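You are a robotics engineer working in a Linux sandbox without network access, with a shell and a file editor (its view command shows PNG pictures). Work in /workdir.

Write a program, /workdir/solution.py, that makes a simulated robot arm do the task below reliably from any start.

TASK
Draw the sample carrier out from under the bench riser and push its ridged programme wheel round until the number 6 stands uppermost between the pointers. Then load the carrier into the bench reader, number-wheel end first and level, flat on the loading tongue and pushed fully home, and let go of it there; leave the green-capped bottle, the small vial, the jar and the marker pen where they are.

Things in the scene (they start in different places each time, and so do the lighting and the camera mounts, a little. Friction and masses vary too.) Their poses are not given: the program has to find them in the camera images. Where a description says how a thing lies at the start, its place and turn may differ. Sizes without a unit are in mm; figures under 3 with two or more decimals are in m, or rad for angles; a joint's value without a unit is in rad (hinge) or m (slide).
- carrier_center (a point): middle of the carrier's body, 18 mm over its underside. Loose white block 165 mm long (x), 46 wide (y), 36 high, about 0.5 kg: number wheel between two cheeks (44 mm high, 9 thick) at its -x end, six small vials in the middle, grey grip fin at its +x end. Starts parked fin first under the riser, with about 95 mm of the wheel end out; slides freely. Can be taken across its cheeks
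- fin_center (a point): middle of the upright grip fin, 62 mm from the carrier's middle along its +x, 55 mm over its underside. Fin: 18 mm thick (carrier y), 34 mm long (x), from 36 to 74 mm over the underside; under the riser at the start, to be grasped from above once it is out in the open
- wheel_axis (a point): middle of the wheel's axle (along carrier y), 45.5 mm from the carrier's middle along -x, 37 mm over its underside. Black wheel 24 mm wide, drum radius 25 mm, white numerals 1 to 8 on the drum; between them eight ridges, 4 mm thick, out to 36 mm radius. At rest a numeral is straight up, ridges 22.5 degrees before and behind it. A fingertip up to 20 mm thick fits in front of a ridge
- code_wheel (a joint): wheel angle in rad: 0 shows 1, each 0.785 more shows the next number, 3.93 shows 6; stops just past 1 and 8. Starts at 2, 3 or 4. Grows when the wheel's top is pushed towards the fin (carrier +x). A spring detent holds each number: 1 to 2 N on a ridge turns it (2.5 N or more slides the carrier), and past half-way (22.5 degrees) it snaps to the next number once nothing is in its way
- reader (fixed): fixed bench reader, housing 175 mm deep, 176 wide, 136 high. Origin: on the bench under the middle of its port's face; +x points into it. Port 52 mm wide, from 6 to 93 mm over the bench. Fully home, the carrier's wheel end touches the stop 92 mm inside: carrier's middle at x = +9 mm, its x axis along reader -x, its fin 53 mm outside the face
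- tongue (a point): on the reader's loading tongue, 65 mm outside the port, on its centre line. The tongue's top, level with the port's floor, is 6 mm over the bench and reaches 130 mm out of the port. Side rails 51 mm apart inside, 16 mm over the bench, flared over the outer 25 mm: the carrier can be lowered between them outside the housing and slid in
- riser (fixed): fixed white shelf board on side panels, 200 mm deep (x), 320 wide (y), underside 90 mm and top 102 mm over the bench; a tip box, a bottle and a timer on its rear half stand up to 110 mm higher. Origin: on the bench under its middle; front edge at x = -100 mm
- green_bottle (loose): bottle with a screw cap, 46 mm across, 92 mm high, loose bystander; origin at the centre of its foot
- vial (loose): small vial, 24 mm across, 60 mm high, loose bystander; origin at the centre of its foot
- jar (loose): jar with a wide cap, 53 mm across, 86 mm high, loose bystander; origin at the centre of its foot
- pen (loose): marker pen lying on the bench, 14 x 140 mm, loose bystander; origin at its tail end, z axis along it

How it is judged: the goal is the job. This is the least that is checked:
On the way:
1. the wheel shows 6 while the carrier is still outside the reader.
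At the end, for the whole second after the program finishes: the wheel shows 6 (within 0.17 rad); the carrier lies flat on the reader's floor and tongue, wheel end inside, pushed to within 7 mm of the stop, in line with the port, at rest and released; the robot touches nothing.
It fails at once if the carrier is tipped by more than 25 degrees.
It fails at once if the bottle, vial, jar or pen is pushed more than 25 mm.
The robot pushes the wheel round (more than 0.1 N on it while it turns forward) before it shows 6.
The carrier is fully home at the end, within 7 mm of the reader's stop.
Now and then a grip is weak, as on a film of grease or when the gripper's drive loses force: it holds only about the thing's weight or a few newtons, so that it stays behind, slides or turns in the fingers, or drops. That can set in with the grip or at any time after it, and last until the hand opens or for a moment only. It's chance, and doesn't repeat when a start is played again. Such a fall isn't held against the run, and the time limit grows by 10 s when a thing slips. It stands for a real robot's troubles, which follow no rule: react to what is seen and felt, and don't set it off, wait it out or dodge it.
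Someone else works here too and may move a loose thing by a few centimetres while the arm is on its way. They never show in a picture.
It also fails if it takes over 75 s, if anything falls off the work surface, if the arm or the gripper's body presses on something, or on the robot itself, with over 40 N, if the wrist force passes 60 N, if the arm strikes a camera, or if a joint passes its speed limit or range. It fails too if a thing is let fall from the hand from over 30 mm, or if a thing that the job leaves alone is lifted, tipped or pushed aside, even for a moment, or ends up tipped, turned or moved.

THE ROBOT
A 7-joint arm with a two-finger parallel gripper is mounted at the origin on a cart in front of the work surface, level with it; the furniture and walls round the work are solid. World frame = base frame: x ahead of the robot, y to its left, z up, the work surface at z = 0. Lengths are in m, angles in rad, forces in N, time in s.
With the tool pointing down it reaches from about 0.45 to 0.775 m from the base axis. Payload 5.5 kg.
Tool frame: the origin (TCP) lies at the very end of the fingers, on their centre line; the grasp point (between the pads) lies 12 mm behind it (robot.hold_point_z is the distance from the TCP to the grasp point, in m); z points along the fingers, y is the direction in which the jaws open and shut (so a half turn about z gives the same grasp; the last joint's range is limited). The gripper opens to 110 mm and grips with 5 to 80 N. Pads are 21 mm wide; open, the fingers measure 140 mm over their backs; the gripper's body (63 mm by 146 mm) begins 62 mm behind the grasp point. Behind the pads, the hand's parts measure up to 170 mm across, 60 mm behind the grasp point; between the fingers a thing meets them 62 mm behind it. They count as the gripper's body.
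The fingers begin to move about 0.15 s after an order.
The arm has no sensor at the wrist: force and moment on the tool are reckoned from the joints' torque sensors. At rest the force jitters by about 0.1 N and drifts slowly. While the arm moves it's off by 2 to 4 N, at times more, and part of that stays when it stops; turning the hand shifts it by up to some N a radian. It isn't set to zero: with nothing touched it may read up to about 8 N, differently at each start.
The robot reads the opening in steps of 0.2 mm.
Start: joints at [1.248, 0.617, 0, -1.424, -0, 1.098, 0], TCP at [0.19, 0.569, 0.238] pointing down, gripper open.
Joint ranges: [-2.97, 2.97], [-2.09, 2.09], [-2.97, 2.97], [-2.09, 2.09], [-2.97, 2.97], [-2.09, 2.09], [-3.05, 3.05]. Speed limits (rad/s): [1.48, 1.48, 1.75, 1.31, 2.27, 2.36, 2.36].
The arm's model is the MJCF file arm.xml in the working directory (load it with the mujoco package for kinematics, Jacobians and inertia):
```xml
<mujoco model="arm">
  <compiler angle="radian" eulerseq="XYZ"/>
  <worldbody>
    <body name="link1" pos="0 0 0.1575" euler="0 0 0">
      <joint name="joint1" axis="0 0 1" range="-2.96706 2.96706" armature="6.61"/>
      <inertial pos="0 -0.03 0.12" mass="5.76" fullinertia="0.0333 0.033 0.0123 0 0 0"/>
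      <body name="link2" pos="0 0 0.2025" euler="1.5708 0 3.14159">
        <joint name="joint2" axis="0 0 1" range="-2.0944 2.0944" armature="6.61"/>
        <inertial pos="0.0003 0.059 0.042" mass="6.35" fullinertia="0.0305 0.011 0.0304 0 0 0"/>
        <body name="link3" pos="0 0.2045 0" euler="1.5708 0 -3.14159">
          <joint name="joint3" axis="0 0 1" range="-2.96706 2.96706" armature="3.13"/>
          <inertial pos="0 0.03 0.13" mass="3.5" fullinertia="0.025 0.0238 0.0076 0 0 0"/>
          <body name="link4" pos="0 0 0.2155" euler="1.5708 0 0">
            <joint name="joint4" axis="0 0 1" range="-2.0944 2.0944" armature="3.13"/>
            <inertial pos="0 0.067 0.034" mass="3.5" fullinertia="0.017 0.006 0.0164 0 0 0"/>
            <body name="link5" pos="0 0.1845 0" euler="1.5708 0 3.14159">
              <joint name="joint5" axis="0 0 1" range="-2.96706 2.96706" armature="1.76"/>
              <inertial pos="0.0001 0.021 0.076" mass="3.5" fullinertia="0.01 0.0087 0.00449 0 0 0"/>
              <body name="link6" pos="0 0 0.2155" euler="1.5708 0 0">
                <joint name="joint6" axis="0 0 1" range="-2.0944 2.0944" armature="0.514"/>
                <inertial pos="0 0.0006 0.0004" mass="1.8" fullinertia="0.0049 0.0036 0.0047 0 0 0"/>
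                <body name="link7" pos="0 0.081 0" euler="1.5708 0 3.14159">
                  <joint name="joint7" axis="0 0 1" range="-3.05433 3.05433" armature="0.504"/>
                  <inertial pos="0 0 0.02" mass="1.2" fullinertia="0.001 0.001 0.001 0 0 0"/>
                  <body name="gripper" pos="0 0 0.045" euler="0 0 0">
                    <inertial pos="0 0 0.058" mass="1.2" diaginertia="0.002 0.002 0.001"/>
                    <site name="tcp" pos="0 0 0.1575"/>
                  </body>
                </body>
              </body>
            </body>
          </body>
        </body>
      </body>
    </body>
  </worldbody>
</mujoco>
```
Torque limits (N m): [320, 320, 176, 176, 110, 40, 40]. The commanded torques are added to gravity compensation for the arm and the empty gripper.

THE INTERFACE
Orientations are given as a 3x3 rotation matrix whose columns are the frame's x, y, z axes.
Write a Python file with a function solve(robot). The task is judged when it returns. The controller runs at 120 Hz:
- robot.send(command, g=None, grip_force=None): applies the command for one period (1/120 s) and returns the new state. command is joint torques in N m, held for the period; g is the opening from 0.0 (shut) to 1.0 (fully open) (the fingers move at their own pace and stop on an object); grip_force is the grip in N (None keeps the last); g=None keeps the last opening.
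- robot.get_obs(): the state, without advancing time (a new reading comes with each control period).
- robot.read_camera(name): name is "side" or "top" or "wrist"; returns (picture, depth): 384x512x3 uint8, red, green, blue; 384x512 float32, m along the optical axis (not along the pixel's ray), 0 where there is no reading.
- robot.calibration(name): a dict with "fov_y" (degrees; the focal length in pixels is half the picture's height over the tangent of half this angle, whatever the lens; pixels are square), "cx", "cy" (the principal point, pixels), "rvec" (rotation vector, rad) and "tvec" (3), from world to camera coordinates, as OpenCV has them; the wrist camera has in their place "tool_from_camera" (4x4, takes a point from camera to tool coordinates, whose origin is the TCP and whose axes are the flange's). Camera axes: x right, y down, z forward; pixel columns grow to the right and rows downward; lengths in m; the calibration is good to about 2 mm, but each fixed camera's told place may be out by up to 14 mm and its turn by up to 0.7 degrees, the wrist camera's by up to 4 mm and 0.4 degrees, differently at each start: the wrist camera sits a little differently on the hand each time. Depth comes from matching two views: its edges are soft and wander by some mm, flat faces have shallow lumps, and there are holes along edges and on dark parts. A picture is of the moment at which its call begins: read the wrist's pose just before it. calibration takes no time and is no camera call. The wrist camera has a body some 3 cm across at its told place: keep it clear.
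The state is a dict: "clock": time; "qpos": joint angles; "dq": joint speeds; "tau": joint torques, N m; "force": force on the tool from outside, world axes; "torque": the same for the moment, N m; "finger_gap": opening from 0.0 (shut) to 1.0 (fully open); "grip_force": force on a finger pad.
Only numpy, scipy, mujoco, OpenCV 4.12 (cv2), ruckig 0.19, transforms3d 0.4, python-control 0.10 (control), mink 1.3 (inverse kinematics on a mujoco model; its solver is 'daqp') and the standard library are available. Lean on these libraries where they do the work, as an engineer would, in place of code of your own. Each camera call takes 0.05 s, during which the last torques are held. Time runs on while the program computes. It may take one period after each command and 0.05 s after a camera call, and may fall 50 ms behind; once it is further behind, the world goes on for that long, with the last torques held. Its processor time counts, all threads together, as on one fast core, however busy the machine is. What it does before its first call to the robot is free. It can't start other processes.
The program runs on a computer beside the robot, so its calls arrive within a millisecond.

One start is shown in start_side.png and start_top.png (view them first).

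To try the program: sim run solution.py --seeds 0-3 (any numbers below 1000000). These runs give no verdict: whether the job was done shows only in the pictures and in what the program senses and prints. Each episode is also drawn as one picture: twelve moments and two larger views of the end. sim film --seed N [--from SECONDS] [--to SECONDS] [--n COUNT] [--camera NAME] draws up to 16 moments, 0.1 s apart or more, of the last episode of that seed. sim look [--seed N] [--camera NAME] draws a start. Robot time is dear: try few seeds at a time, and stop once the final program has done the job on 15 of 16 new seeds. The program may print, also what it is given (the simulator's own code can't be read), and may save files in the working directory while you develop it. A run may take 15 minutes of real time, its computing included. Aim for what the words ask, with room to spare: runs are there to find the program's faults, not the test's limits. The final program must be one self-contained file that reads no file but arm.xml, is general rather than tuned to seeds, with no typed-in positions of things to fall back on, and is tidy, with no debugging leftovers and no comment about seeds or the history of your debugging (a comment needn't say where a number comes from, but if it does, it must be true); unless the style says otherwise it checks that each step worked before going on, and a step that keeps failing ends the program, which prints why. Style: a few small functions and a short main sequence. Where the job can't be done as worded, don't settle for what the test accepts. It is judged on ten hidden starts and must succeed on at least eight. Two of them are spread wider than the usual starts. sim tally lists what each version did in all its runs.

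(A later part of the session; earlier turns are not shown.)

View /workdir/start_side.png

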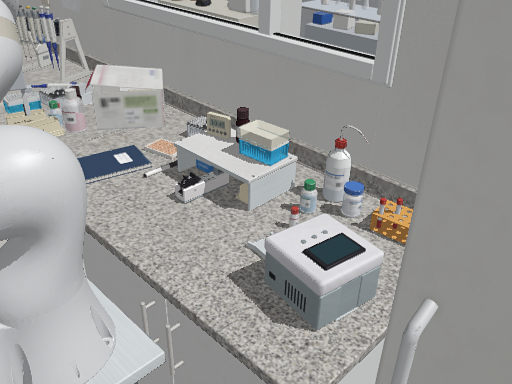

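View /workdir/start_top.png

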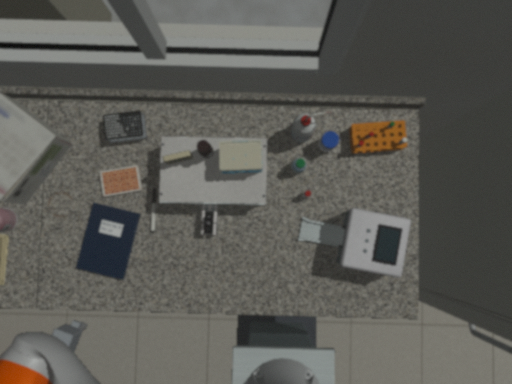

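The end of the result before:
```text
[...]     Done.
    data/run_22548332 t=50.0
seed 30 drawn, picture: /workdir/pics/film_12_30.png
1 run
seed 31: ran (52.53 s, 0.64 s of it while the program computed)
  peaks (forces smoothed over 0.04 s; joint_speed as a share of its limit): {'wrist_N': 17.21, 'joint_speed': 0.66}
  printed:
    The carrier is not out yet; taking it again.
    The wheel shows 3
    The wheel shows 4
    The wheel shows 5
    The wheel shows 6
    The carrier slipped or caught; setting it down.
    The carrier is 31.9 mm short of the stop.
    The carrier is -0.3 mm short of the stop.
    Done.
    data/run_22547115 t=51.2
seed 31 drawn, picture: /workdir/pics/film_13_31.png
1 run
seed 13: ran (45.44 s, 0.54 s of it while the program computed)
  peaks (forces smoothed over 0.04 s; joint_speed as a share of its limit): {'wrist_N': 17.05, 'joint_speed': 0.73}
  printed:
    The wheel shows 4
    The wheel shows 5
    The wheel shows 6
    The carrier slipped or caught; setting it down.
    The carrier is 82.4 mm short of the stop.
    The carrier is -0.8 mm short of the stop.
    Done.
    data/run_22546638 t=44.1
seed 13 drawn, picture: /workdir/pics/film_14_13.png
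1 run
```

```bash
cd /workdir; for f in 22548332 22547115 22546638; do echo == $f; awk '/wheel shows [2-5]/{p=1} /wheel shows 6/{p=0} !p' data/run_$f.txt | cut -c1-200; done
```

```text
== 22548332
 0.38 move [486.6  59.7 360.  180.    0.    0. ] True push max 9.8 end [ 1.6 -0.8 -0.3] err [ 0.4 -0.5  0. ] gap 110.0 []
calib [-1.8 -0.7  0.6  0.  -0.3  0.3]
 2.81   fit v0 R [ 472.  -118.7    0.   -89.1    0.     0. ] mis 0.027149321266968326
 3.17   fit v1 C [618.3 214.1   0.   14.5   0.    0. ] mis 0.005025125628140704
*** FAULT ('draw_out', 'move', (0.025, 0.03, 0, 0.2))
 3.17 move [ 581.1  223.1   85.  -154.     0.     0. ] True push max 6.8 end [ 2.1  0.7 -1.6] err [ 0.5  0.3 -0.3] gap 68.0 []
 5.12   fit v2 C None mis 0.18667027905716607
 5.33   fit v2 C [619.1 215.9   0.   14.7   0.    0. ] mis 0.017490283176013324
 5.34 move [ 561.1  200.7   85.  -165.3    0.     0. ] True push max 2.7 end [-1.8 -0.9  0.6] err [-0.2 -0.1  0.1] gap 68.0 []
 6.17   fit v3 C [618.8 215.6   0.   14.8   0.    0. ] mis 0.01270772238514174
 6.17 move [ 584.9  206.7   80.  -165.2    0.     0. ] True push max 3.5 end [ 3.  1. -1.] err [ 0.2  0.1 -0.1] gap 68.0 []
 6.65 move [ 584.9  206.7   20.  -165.2    0.     0. ] True push max 3.2 end [ 0.5  0.2 -1.5] err [ 0.1  0.  -0.2] gap 68.0 []
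 7.75   fit v4 C [618.6 215.6   0.   14.5   0.    0. ] mis 0.012142080463936208
 8.35 move [ 573.3  203.6   20.  -165.2    0.     0. ] True push max 4.9 end [-3.3 -0.4 -0. ] err [-0.5 -0.1 -0. ] gap 45.6 [0.0, 0.0]
*** FAULT ('close_on', 2.1, 46.8, 99) 8.7583
 8.72 move [ 573.3  203.6   20.  -165.2    0.     0. ] True push max 4.1 end [-2.8 -0.7  0.2] err [-0.4 -0.1 -0. ] gap 45.6 [0.0]
 9.31 move [ 573.8  203.7   85.  -165.2    0.     0. ] True push max 2.7 end [-1.2 -0.3  0.5] err [-0.2 -0.1  0.2] gap 68.0 []
10.19   fit v6 C [608.1 212.6   0.   14.7   0.    0. ] mis 0.014018691588785047
>>> The carrier is not out yet; taking it again.
10.20 move [ 550.   197.4   85.  -165.4    0.     0. ] True push max 3.0 end [-2.3 -0.9  0.6] err [-0.2 -0.   0.1] gap 68.0 []
10.89   fit v7 C [607.6 212.4   0.   14.5   0.    0. ] mis 0.014623172103487065
10.95 move [ 583.4  206.2   80.  -165.6    0.     0. ] True push max 4.1 end [ 3.4  1.1 -2.1] err [ 0.3  0.1 -0.1] gap 68.0 []
11.48 move [ 583.4  206.2   20.  -165.6    0.     0. ] True push max 3.7 end [ 0.6  0.1 -1.4] err [ 0.1  0.  -0.2] gap 68.0 []
12.58   fit v8 C [607.6 212.4   0.   14.    0.    0. ] mis 0.022844272844272845
13.18 move [ 498.2  184.2   20.  -165.6    0.     0. ] True push max 9.4 end [-7.9 -2.3 -0.5] err [-1.8 -0.6 -0.5] gap 45.6 [0.0, 0.0, 0.0, 0.0, 0.0, 0.0]
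14.23 move [468.4 110.7  20.  -89.1   0.    0. ] True push max 8.5 end [-2.9 -3.6 -0.9] err [-0.7 -0.8 -1.4] gap 45.6 [0.0, 0.0, 0.0, 0.0, 0.0, 0.0, 0.0, 0.0, 0.0, 0.0, 0.0]
16.32 move [469.2 111.6  85.  -89.4   0.    0. ] True push max 3.1 end [-0.7 -0.4  1.8] err [-0.1 -0.1  0.3] gap 68.0 []
17.19   fit v10 C [469.  136.5   0.   90.5   0.    0. ] mis 0.02484525447042641
17.20 move [469.7  59.   82.  -89.5   0.    0. ] True push max 2.8 end [ 0.1 -1.9  0.1] err [-0.  -0.3 -0. ] gap 0.5 []
18.03   fit v11 C [468.9 136.7   0.   90.5   0.    0. ] mis 0.01536124240378123
>>> The wheel shows 6
27.77 move [469.6  59.2 130.  -89.5   0.    0. ] True push max 2.8 end [-1.1  0.1  1.8] err [-0.1 -0.   0.3] gap 0.5 []
28.37 move [469.7  31.2 130.   90.9   0.    0. ] True push max 1.9 end [-0.1 -0.   0.2] err [0.  0.1 0. ] gap 0.5 []
31.14   fit v16 R [ 471.  -118.4    0.   -89.9    0.     0. ] mis 0.0010258514567090685
31.15 move [468.3 195.8 105.   90.6   0.    0. ] True push max 5.9 end [ 0.4  1.8 -0.3] err [ 0.1  0.5 -0.1] gap 38.0 []
32.42   fit v17 C [468.8 137.3  -0.5  90.6  -0.1   0. ] mis 0.020360292737849502
32.42 move [468.2 196.3  41.6  90.6  -0.1   0. ] True push max 2.5 end [ 0.5  0.2 -1.6] err [ 0.1  0.  -0.2] gap 38.0 []
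33.52   fit v18 C [468.8 137.3  -0.5  90.6  -0.    0.1] mis 0.0292021041246743
34.31   fit v19 C [468.6 137.4  -0.3  90.7  -0.2  -0. ] mis 0.01629888342064878
        in hand [59.  -0.3 41.7 -0.1  0.1  0.1]
34.31 move [468.5 196.3  64.7  90.5   0.1   0.1] True push max 16.2 end [-1.8 -0.3 13.8] err [0.  0.  1.4] gap 17.7 [0.0, 0.0, 0.0, 0.0]
35.21   fit v20 C [468.9 137.6  21.4  90.5  -0.1   0. ] mis 0.014637781444615958
        in hand [58.9 -0.2 41.7 -0.   0.2  0.1]
*** FAULT ('carry', 2.2, 'weak', 99) 36.25
35.21 move [545.6 143.1  64.7  90.1   0.2   0.1] False push max 11.6 end [ 5.3 -1.2  3.1] err [0.3 0.  0.7] gap 17.8 [0.0, 0.0, 0.0, 0.0, 0.0, 0.0, 0.0, 0.94]
>>> The carrier slipped or caught; setting it down.
36.47 move [545.2 143.1  42.   90.1   0.    0. ] True push max 9.1 end [ 0.7 -1.1 -3.3] err [ 0.1 -0.5 -2.1] gap 17.8 []
38.76   fit v21 C [545.1  85.3  -0.4  90.4  -0.   -0.1] mis 0.026706692200196676
38.83 move [544.7 144.3  41.6  90.4  -0.   -0.1] True push max 1.1 end [ 0.  -0.4 -0.6] err [-0.  0.  0.] gap 26.1 []
39.28   fit v22 C [545.1  85.3  -0.5  90.2  -0.1   0. ] mis 0.03103118230819606
40.12   fit v23 C [545.   85.3  -0.3  90.4  -0.2  -0.1] mis 0.017936499437811212
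        in hand [59.2 -0.2 41.7  0.   0.1  0. ]
40.12 move [545.  144.5  64.7  90.3   0.1   0. ] True push max 14.5 end [-0.6 -0.1 14.5] err [0.1 0.  1.2] gap 17.7 [0.0, 0.0, 0.0, 0.0]
41.00   fit v24 C [545.2  85.6  21.5  90.2  -0.2   0. ] mis 0.016772823779193206
        in hand [59.1 -0.1 41.7  0.1  0.3  0. ]
41.00 move [545.7  68.3  64.7  90.2   0.3   0. ] True push max 8.3 end [-0.3 -0.1  5.6] err [-0.  0.  1.] gap 17.7 [0.0, 0.0, 0.0, 0.0, 0.0, 0.0]
42.05 move [470.7  43.1  64.7  90.2   0.3   0. ] True push max 12.8 end [-4.  -0.7  7.5] err [-0.5 -0.2  1.1] gap 17.7 [0.0, 0.0, 0.0, 0.0, 0.0, 0.0, 0.0]
43.29   fit v25 C [471.  -15.9  21.9  90.3   0.    0.2] mis 0.01721556886227545
        in hand [59.1 -0.3 41.7 -0.1  0.2  0. ]
43.29 move [470.9  43.2  64.7  90.1   0.2   0. ] True push max 5.9 end [1.1 0.6 5.6] err [-0.  0.  1.] gap 17.7 [0.0]
43.50 move [470.9  43.2  53.7  90.1   0.2   0. ] True push max 10.1 end [ 0.7 -0.4  1.3] err [ 0.1 -0.1  2.5] gap 17.7 [0.0, 0.0, 0.0, 0.0]
44.10 move [470.9  43.2  47.7  90.1   0.2   0. ] True push max 5.5 end [ 0.4  0.6 -0.9] err [ 0.3 -0.   0.2] gap 17.7 []
44.93 move [471.1 -63.4  47.4  90.1   0.1   0.1] True push max 8.9 end [ 0.  -6.3 -1.4] err [-0.1 -2.  -0.1] gap 17.7 [0.0, 0.0, 0.0, 0.0, 0.0, 0.0, 0.0, 0.0, 0.0, 0.0, 0.0]
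46.66 move [471.1 -80.4  47.4  90.1   0.1   0.1] False push max 17.3 end [  0.8 -14.5  -0.4] err [ 0.7 -5.5 -0.1] gap 17.7 []
48.08 move [470.3 -68.6 130.   90.1   0.    0. ] True push max 3.7 end [-1.1  0.3  1.1] err [-0.2  0.   0.3] gap 38.0 []
48.81 move [470.7  31.6 130.   90.1   0.    0. ] True push max 4.6 end [-0.   2.1 -0.1] err [ 0.   0.4 -0. ] gap 38.0 []
49.82   fit v27 C [ 470.2 -128.9    6.6   90.1    1.5    0.3] mis 0.013023057216054654
>>> The carrier is -1.4 mm short of the stop.
>>> Done.
== 22547115
 0.38 move [527.6  44.7 360.  180.    0.    0. ] True push max 9.4 end [ 1.9 -0.6  0.1] err [ 0.5 -0.4  0.1] gap 110.0 []
calib [ 2.1 -3.5  1.8  0.2  0.  -0.2]
 2.89   fit v0 R [ 465.5 -171.2    0.   -86.     0.     0. ] mis 0.0039347948285553686
 3.25   fit v1 C [655.  186.9   0.    2.5   0.    0. ] mis 0.0121765601217656
 3.26 move [ 595.1  184.3   85.  -177.5    0.     0. ] True push max 6.1 end [ 2.   0.7 -1.5] err [ 0.5  0.2 -0.3] gap 68.0 []
 5.12   fit v2 C [655.3 187.5   0.    3.    0.    0. ] mis 0.013592599584670568
 5.18 move [ 610.4  185.1   80.  -177.     0.     0. ] True push max 2.5 end [ 2.2  0.2 -1.1] err [ 0.2  0.  -0.1] gap 68.0 []
 5.60 move [ 610.4  185.1   20.  -177.     0.     0. ] True push max 2.4 end [ 1.   0.6 -0.4] err [ 0.1  0.  -0.2] gap 68.0 []
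 6.70   fit v3 C [654.8 187.5   0.    3.2   0.    0. ] mis 0.0037551020408163266
 7.31 move [ 502.5  179.3   20.  -177.     0.     0. ] True push max 8.0 end [-3.5 -0.6  0.2] err [-1.1 -0.2 -0.8] gap 45.6 [0.0, 0.0, 0.0, 0.0, 0.0, 0.0, 0.0, 0.0]
*** FAULT ('close_on', 3.8, 46.8, 99) 9.4
 8.58 move [451.   37.7  20.  -86.    0.    0. ] False push max 6.2 end [-2.5 -3.6 -0.3] err [-0.4 -0.8 -0.6] gap 46.9 [0.0, 0.0, 0.0, 0.0, 0.0, 0.0, 0.04, 0.1]
10.58 move [ 461.1   65.1   85.  -103.3    0.     0. ] True push max 3.5 end [-1.1 -0.5  1.4] err [-0.1 -0.1  0.3] gap 68.0 []
11.46   fit v5 C [474.4 111.    0.   73.8   0.    0. ] mis 0.015634870499052433
>>> The carrier is not out yet; taking it again.
11.47 move [ 457.6   53.4   85.  -106.3    0.     0. ] True push max 1.5 end [-0.4 -1.3  0.6] err [-0.  -0.1  0. ] gap 68.0 []
12.07   fit v6 C [474.6 111.1   0.   73.6   0.    0. ] mis 0.01846204566059507
12.13 move [ 474.6  111.1   80.  -106.4    0.     0. ] True push max 3.2 end [ 0.7  1.8 -0.5] err [ 0.2  0.3 -0.1] gap 68.0 []
12.78 move [ 474.6  111.1   20.  -106.4    0.     0. ] True push max 2.8 end [ 0.9 -0.1 -1.8] err [ 0.1  0.  -0.2] gap 68.0 []
13.88   fit v7 C [474.2 110.1   0.   73.7   0.    0. ] mis 0.06990155530960564
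14.47 move [ 474.6  111.1   20.  -106.4    0.     0. ] True push max 0.4 end [0.1 0.1 0. ] err [0. 0. 0.] gap 45.4 []
14.56 move [447.8  82.6  20.  -86.    0.    0. ] True push max 6.9 end [-3.1 -2.7  0.2] err [-0.8 -0.6 -0. ] gap 45.4 [0.0, 0.0, 0.0, 0.0, 0.0]
15.77 move [448.6  83.3  85.  -86.2   0.    0. ] True push max 3.3 end [-1.2 -0.7  2.2] err [-0.1 -0.1  0.4] gap 68.0 []
16.64   fit v9 C [448.9  82.6   0.   94.    0.    0. ] mis 0.01701451905626134
16.65 move [454.2   5.3  82.  -86.1   0.    0. ] True push max 3.9 end [ 0.2 -1.9 -0.1] err [ 0.  -0.4 -0. ] gap 0.5 []
17.57   fit v10 C [448.8  83.1   0.   93.7   0.    0. ] mis 0.01280647063779594
>>> The wheel shows 6
24.89 move [453.8   5.7 130.  -86.3   0.    0. ] True push max 2.8 end [-1.   0.   2.2] err [-0.1  0.   0.3] gap 0.5 []
25.48 move [455.1 -21.6 130.   94.    0.    0. ] True push max 1.9 end [-0.4  0.2 -0.4] err [ 0.1  0.1 -0. ] gap 0.5 []
28.26   fit v14 R [ 465.3 -169.5    0.   -86.3    0.     0. ] mis 0.0019405576549892758
28.27 move [445.  142.  105.   93.7   0.    0. ] True push max 6.3 end [ 0.2  1.8 -0.8] err [ 0.   0.6 -0.1] gap 38.0 []
29.53   fit v15 C [448.6  82.8  -0.2  93.7   0.1  -0.1] mis 0.016528126812294607
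29.54 move [444.7 141.7  41.7  93.7   0.1  -0.1] True push max 2.7 end [ 0.6  0.5 -1.4] err [ 0.1  0.  -0.2] gap 38.0 []
30.62   fit v16 C [448.7  83.   -0.1  93.8  -0.   -0.1] mis 0.03222681148335118
31.46   fit v17 C [448.4  83.   -0.1  93.7  -0.2  -0. ] mis 0.017308332408742928
        in hand [59.  -0.1 41.6 -0.   0.2 -0. ]
31.46 move [444.9 141.8  64.6  93.8   0.2  -0. ] True push max 14.6 end [-0.9 -0.7 14.5] err [0.1 0.  1.1] gap 17.7 [0.0, 0.0, 0.0, 0.0]
32.38   fit v18 C [448.7  83.1  21.7  93.8  -0.2  -0. ] mis 0.01648168701442841
        in hand [59.  -0.2 41.5 -0.   0.4  0. ]
*** FAULT ('carry', 2.9, 18.8, 99) 34.0917
32.38 move [454.8  -6.3  64.5  93.7   0.4   0. ] True push max 11.5 end [ 1.2 -7.8  5.7] err [ 0.1 -0.5  0.9] gap 17.7 [0.0, 0.0, 0.0, 0.0, 0.0, 0.0, 0.0, 0.0, 0.0, 0.0, 0.0]
34.11 move [454.8  -6.3  64.5  93.7   0.4   0. ] True push max 9.3 end [ 0.6 -1.   5.1] err [ 0.  -0.3  0.9] gap 17.7 [0.0]
34.46   fit v19 C [458.6 -64.8   7.5  93.9   3.4  -0.1] mis 0.019766451769857682
        in hand None
>>> The carrier slipped or caught; setting it down.
34.46 move [454.9  -6.2  42.   93.7   0.    0. ] True push max 1.4 end [ 0.1 -0.1 -0.3] err [ 0.  -0.  -0.1] gap 18.8 []
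36.78   fit v20 C [458.7 -63.8   8.4  94.1   5.8  -0.2] mis 0.0314233809593951
36.79 move [454.   -1.1  44.3  94.1   5.8  -0.2] True push max 2.9 end [-1.1  2.5 -0.7] err [-0.1  0.2 -0. ] gap 26.1 []
37.49   fit v21 C [458.6 -63.7   8.4  94.    5.9  -0.1] mis 0.030434552479754406
38.28   fit v22 C [458.6 -63.6   8.5  94.2   5.8  -0.4] mis 0.017888595332452663
        in hand [58.8 -0.2 41.9 -0.  -0.1  0.2]
38.28 move [454.8  -5.   64.9  94.   -0.1   0.2] True push max 16.8 end [-0.9 -7.5 13.1] err [ 0.  -0.3  1.3] gap 17.7 [0.0, 0.0, 0.0, 0.0]
39.23   fit v23 C [458.6 -63.6  22.   94.    0.2   0.1] mis 0.016926428691134573
        in hand [58.8 -0.3 41.8 -0.   0.   0.1]
39.23 move [455.   -6.5  64.8  93.7   0.    0.1] True push max 8.0 end [ 0.  -6.6  4.6] err [ 0.  -0.5  0.9] gap 17.7 [0.0]
39.43 move [455.   -6.5  64.8  93.7   0.    0.1] True push max 6.8 end [-0.2 -0.1  5.5] err [-0.  -0.3  0.9] gap 17.7 []
39.73   fit v24 C [458.5 -65.   22.2  93.7   0.    0. ] mis 0.018178822495606328
        in hand [58.8 -0.2 41.8  0.   0.   0.1]
39.73 move [454.9  -6.5  64.8  93.7   0.    0.1] True push max 5.8 end [-2.1  0.7  4.8] err [-0.1 -0.   0.9] gap 17.7 [0.0]
39.94 move [454.9  -6.5  53.8  93.7   0.    0.1] True push max 10.2 end [ 0.4 -0.1  0.6] err [-0.2 -0.1  2.4] gap 17.7 [0.0, 0.0, 0.0, 0.0]
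40.54 move [454.9  -6.5  47.8  93.7   0.    0.1] True push max 5.5 end [ 0.7  0.4 -2.1] err [ 0.2 -0.  -0.3] gap 17.7 []
*** FAULT ('push_home', 1.2, 18.8, 99) 42.4833
41.38 move [ 461.8 -114.8   48.    93.8   -0.1    0.2] False push max 4.8 end [ 0.2 -1.7 -0.1] err [ 0.  -0.5 -0.1] gap 18.8 [0.0, 0.0, 0.0, 0.0, 0.0, 0.0, 0.0, 0.0, 0.2]
43.35 move [ 461.  -101.   130.    93.6    0.     0. ] True push max 3.7 end [-1.3  0.1  0.9] err [-0.2  0.   0.3] gap 38.0 []
44.08 move [455.5 -19.8 130.   93.7   0.    0. ] True push max 4.0 end [-0.1  2.2  0. ] err [-0.1  0.4  0. ] gap 38.0 []
45.02   fit v26 C [ 463.3 -146.7    6.    93.4    0.2   -0.1] mis 0.01910234508464047
>>> The carrier is 31.9 mm short of the stop.
45.02 move [459.7 -87.3 110.8  93.4   0.2  -0.1] True push max 3.7 end [ 0.4 -2.5 -0.6] err [ 0.1 -0.4 -0.1] gap 38.0 []
45.71 move [459.8 -87.6  47.8  93.4   0.2  -0.1] True push max 2.8 end [ 0.5 -0.2 -1.7] err [ 0.1 -0.  -0.2] gap 38.0 []
47.17 move [ 461.6 -114.4   47.8   93.7    0.2   -0. ] True push max 3.9 end [-0.  -1.3  0. ] err [ 0.  -0.6  0. ] gap 17.7 [0.0, 0.0, 0.0]
47.76 move [ 462.7 -131.4   47.8   93.7    0.2   -0. ] False push max 17.6 end [  1.2 -14.4  -0.4] err [ 0.5 -5.4 -0.1] gap 17.7 []
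49.22 move [ 461.7 -119.9  130.    93.6    0.     0. ] True push max 3.6 end [-1.   0.2  1.3] err [-0.2  0.   0.3] gap 38.0 []
49.94 move [455.5 -19.8 130.   93.7   0.    0. ] True push max 4.7 end [-0.3  1.8 -0.2] err [-0.1  0.5  0. ] gap 38.0 []
50.95   fit v28 C [ 465.1 -178.8    6.7   93.5    1.     0.2] mis 0.012852311161217588
>>> The carrier is -0.3 mm short of the stop.
>>> Done.
== 22546638
 0.38 move [541.   13.7 360.  180.    0.    0. ] True push max 9.5 end [ 2.1 -0.5  0.4] err [ 0.6 -0.4  0.1] gap 110.0 []
calib [ 0.2 -2.7 -1.6  0.1 -0.2 -0.1]
 2.98   fit v0 R [ 586.7 -201.2    0.   -98.7    0.     0. ] mis 0.00211864406779661
 3.33   fit v1 C [608.3 162.5   0.    7.4   0.    0. ] mis 0.018302828618968387
 3.34 move [ 548.8  154.7   85.  -172.6    0.     0. ] True push max 4.6 end [ 1.   0.8 -1.3] err [ 0.2  0.2 -0.3] gap 68.0 []
 5.18   fit v2 C [608.9 163.9   0.    7.7   0.    0. ] mis 0.01301452784503632
 5.24 move [ 569.2  158.5   80.  -172.3    0.     0. ] True push max 2.7 end [ 2.2  0.6 -0.9] err [ 0.2  0.  -0.1] gap 68.0 []
 5.69 move [ 569.2  158.5   20.  -172.3    0.     0. ] True push max 2.8 end [ 0.7  0.2 -1.3] err [ 0.1  0.  -0.2] gap 68.0 []
 6.79   fit v3 C [608.5 164.1   0.    8.    0.    0. ] mis 0.030564263322884012
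 7.39 move [ 470.1  145.1   20.  -172.3    0.     0. ] True push max 7.7 end [-3.2  0.1  0.9] err [-1.  -0.2 -0.5] gap 45.6 [0.0, 0.0, 0.0, 0.0, 0.0, 0.0, 0.0]
 8.55 move [ 471.1 -130.4   20.   -98.7    0.     0. ] True push max 12.4 end [-0.5 -4.9 -1.6] err [ 0.  -1.2 -2.3] gap 45.6 [0.0, 0.0, 0.0, 0.0, 0.0, 0.0, 0.0, 0.0, 0.0, 0.0, 0.0, 0.0, 0.0, 0.0, 0.0,
11.78 move [ 471.1 -129.2   85.   -98.9    0.     0. ] True push max 2.9 end [-1.  -0.2  2. ] err [-0.1 -0.   0.3] gap 68.0 []
12.64   fit v5 C [477.3 -89.7   0.   80.8   0.    0. ] mis 0.038798591865777846
12.65 move [ 464.9 -166.2   82.   -99.2    0.     0. ] True push max 2.3 end [-0.3 -1.6 -0.5] err [-0.  -0.2 -0. ] gap 0.5 []
13.42   fit v6 C [477.2 -89.9   0.   80.8   0.    0. ] mis 0.016126456969503433
>>> The wheel shows 6
*** FAULT ('load', 'move', (-0.02, 0.025, 0, -0.2))
18.29 move [ 464.8 -166.5  130.   -99.2    0.     0. ] True push max 2.5 end [-1.1  0.3  1.4] err [-0.1  0.   0.2] gap 0.5 []
18.88 move [609.4 -52.9 130.   81.3   0.    0. ] True push max 3.8 end [0.4 0.6 0.3] err [ 0.3  0.1 -0. ] gap 0.5 []
21.65   fit v9 R [ 586.8 -200.2    0.   -98.6    0.     0. ] mis 0.0025035049068696173
21.66 move [470.1 -50.5 105.   69.4   0.    0. ] True push max 8.4 end [-2.6  0.4  0.6] err [-0.7  0.1  0.2] gap 38.0 []
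22.82   fit v10 C None mis 0.7205744195410012
23.04   fit v10 C [476.8 -89.3  -0.5  80.8  -0.    0.2] mis 0.01540336879432624
23.05 move [486.2 -31.  104.5  80.8   0.    0. ] True push max 1.4 end [ 0.9  0.4 -0.3] err [ 0.1  0.1 -0. ] gap 38.0 []
23.88   fit v11 C [477.1 -89.5  -0.4  80.9   0.    0.1] mis 0.020618556701030927
23.88 move [486.5 -31.2  41.5  80.9   0.    0.1] True push max 2.9 end [ 0.7 -0.4 -1.6] err [ 0.1  0.  -0.2] gap 38.0 []
25.02   fit v12 C [477.2 -89.6  -0.3  80.9   0.    0.1] mis 0.02715228687795515
25.79   fit v13 C [477.1 -89.5  -0.3  80.9  -0.1  -0. ] mis 0.013718666464921571
        in hand [59.1 -0.1 41.6 -0.1  0.2  0.1]
25.79 move [486.7 -31.3  64.6  80.8   0.2   0.1] True push max 14.3 end [-3.2  0.5 13.9] err [-0.1  0.   1. ] gap 17.7 [0.0, 0.0, 0.0, 0.0]
26.67   fit v14 C [477.4 -89.5  21.7  80.9  -0.2  -0.1] mis 0.013336037726281629
        in hand [59.  -0.1 41.5 -0.1  0.3  0.2]
26.67 move [486.7 -31.4  64.5  80.8   0.3   0.2] True push max 6.7 end [-3.  -1.1  5.1] err [-0.2 -0.   0.8] gap 17.7 [0.0]
*** FAULT ('carry', 2.3, 18.8, 0.25) 27.7833
26.89 move [609.2 -52.4  64.5  81.4   0.3   0.2] False push max 9.9 end [ 4.  -0.7  2. ] err [ 0.6 -0.1  0.3] gap 18.8 [0.0, 0.0, 0.0, 0.0, 0.0, 0.0, 0.0, 0.98]
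>>> The carrier slipped or caught; setting it down.
28.23 move [597.8 -50.5  42.   81.3   0.    0. ] False push max 12.7 end [  2.3   0.6 -10.4] err [ 0.4 -0.1 -4.4] gap 17.7 []
29.29   fit v15 C [ 588.5 -106.    13.2   91.1   -0.9   10.8] mis 0.028761315457774723
29.36 move [595.3 -47.5  55.3  91.1  -0.9  10.8] True push max 5.2 end [ 2.3  0.7 -2.1] err [ 0.3  0.2 -0.3] gap 26.1 []
30.29   fit v16 C [ 588.5 -105.9   13.6   91.7    1.7   14. ] mis 0.02013356418501113
31.02   fit v17 C [ 588.5 -105.9   14.    91.7    1.1   10.9] mis 0.0136740193632099
        in hand [57.3 -0.3 43.5 -0.2 -2.1 -0. ]
31.02 move [587.2 -48.7  66.5  91.4  -2.1  -0. ] True push max 16.2 end [-9.5 -0.2  8.9] err [-0.5 -0.   1. ] gap 17.7 [0.0, 0.0, 0.0, 0.0]
31.94   fit v18 C [ 589.1 -105.9   21.9   91.6   -0.1    0.2] mis 0.013254933227028105
        in hand [57.3 -0.1 43.4 -0.2 -2.   0.1]
31.94 move [584.5 -48.4  66.4  81.3  -2.    0.1] True push max 5.5 end [ 0.2 -1.   4.8] err [ 0.  -0.1  0.8] gap 17.7 [0.0, 0.0, 0.0, 0.0]
32.60 move [609.3 -52.1  66.4  81.3  -2.    0.1] True push max 12.5 end [ 7.6 -1.   1.9] err [ 0.6 -0.1  0.7] gap 17.7 [0.0, 0.0, 0.0]
33.30   fit v19 C [ 600.2 -108.7   22.3   81.5   -0.    -0.2] mis 0.012558556762683146
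        in hand [57.3 -0.2 43.4 -0.2 -2.1  0. ]
33.30 move [609.3 -52.1  66.4  81.2  -2.1   0. ] True push max 5.7 end [-1.5 -0.1  5.3] err [ 0.2 -0.   0.7] gap 17.7 [0.0]
33.51 move [609.3 -52.1  55.4  81.2  -2.1   0. ] True push max 9.6 end [0.4 0.2 1.4] err [-0.2  0.   2.2] gap 17.7 [0.0, 0.0, 0.0, 0.0]
34.11 move [609.3 -52.1  49.4  81.2  -2.1   0. ] True push max 5.1 end [ 0.5 -0.   0.2] err [ 0.1 -0.   0.1] gap 17.7 []
*** FAULT ('push_home', 0.3, 18.8, 99) 35.15
34.94 move [ 595.  -147.6   49.3   81.2   -2.2    0.1] False push max 3.6 end [-0.2 -1.1  0.1] err [-0.  -0.2  0. ] gap 18.8 [0.0, 0.0, 0.23]
36.02 move [604.5 -83.9 130.   81.2   0.    0. ] True push max 2.7 end [-0.7  0.5  1.1] err [-0.1  0.1  0.2] gap 38.0 []
36.73 move [609.1 -51.9 130.   81.5   0.    0. ] True push max 1.8 end [ 0.4  1.1 -0.4] err [0.  0.2 0. ] gap 38.0 []
37.47   fit v21 C [ 597.5 -127.6    5.7   81.4    0.2    0. ] mis 0.016138133393522176
>>> The carrier is 82.4 mm short of the stop.
37.48 move [606.4 -69.  110.5  81.4   0.2   0. ] True push max 1.5 end [ 0.1 -0.9 -0.7] err [ 0.  -0.1 -0.1] gap 38.0 []
37.96 move [606.4 -69.2  47.5  81.4   0.2   0. ] True push max 2.1 end [ 0.8 -0.1 -1.4] err [ 0.1 -0.  -0.2] gap 38.0 []
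39.42 move [ 595.  -145.7   47.5   81.4    0.1    0. ] True push max 5.0 end [-0.5 -3.4  0. ] err [-0.2 -1.4 -0. ] gap 17.7 [0.0, 0.0, 0.0, 0.0, 0.0, 0.0, 0.0, 0.0]
40.73 move [ 592.5 -162.5   47.5   81.4    0.1    0. ] False push max 17.7 end [ -1.6 -14.5   0. ] err [-0.5 -5.7 -0.1] gap 17.7 []
42.20 move [ 593.7 -150.9  130.    81.4    0.     0. ] True push max 2.5 end [-0.8  0.   0.9] err [-0.2  0.   0.2] gap 38.0 []
42.92 move [609.1 -51.9 130.   81.5   0.    0. ] True push max 3.0 end [ 0.3  1.2 -0.1] err [ 0.   0.3 -0. ] gap 38.0 []
43.93   fit v23 C [ 584.5 -209.8    6.6   81.1    1.3   -0.1] mis 0.012380538662033015
>>> The carrier is -0.8 mm short of the stop.
>>> Done.
```

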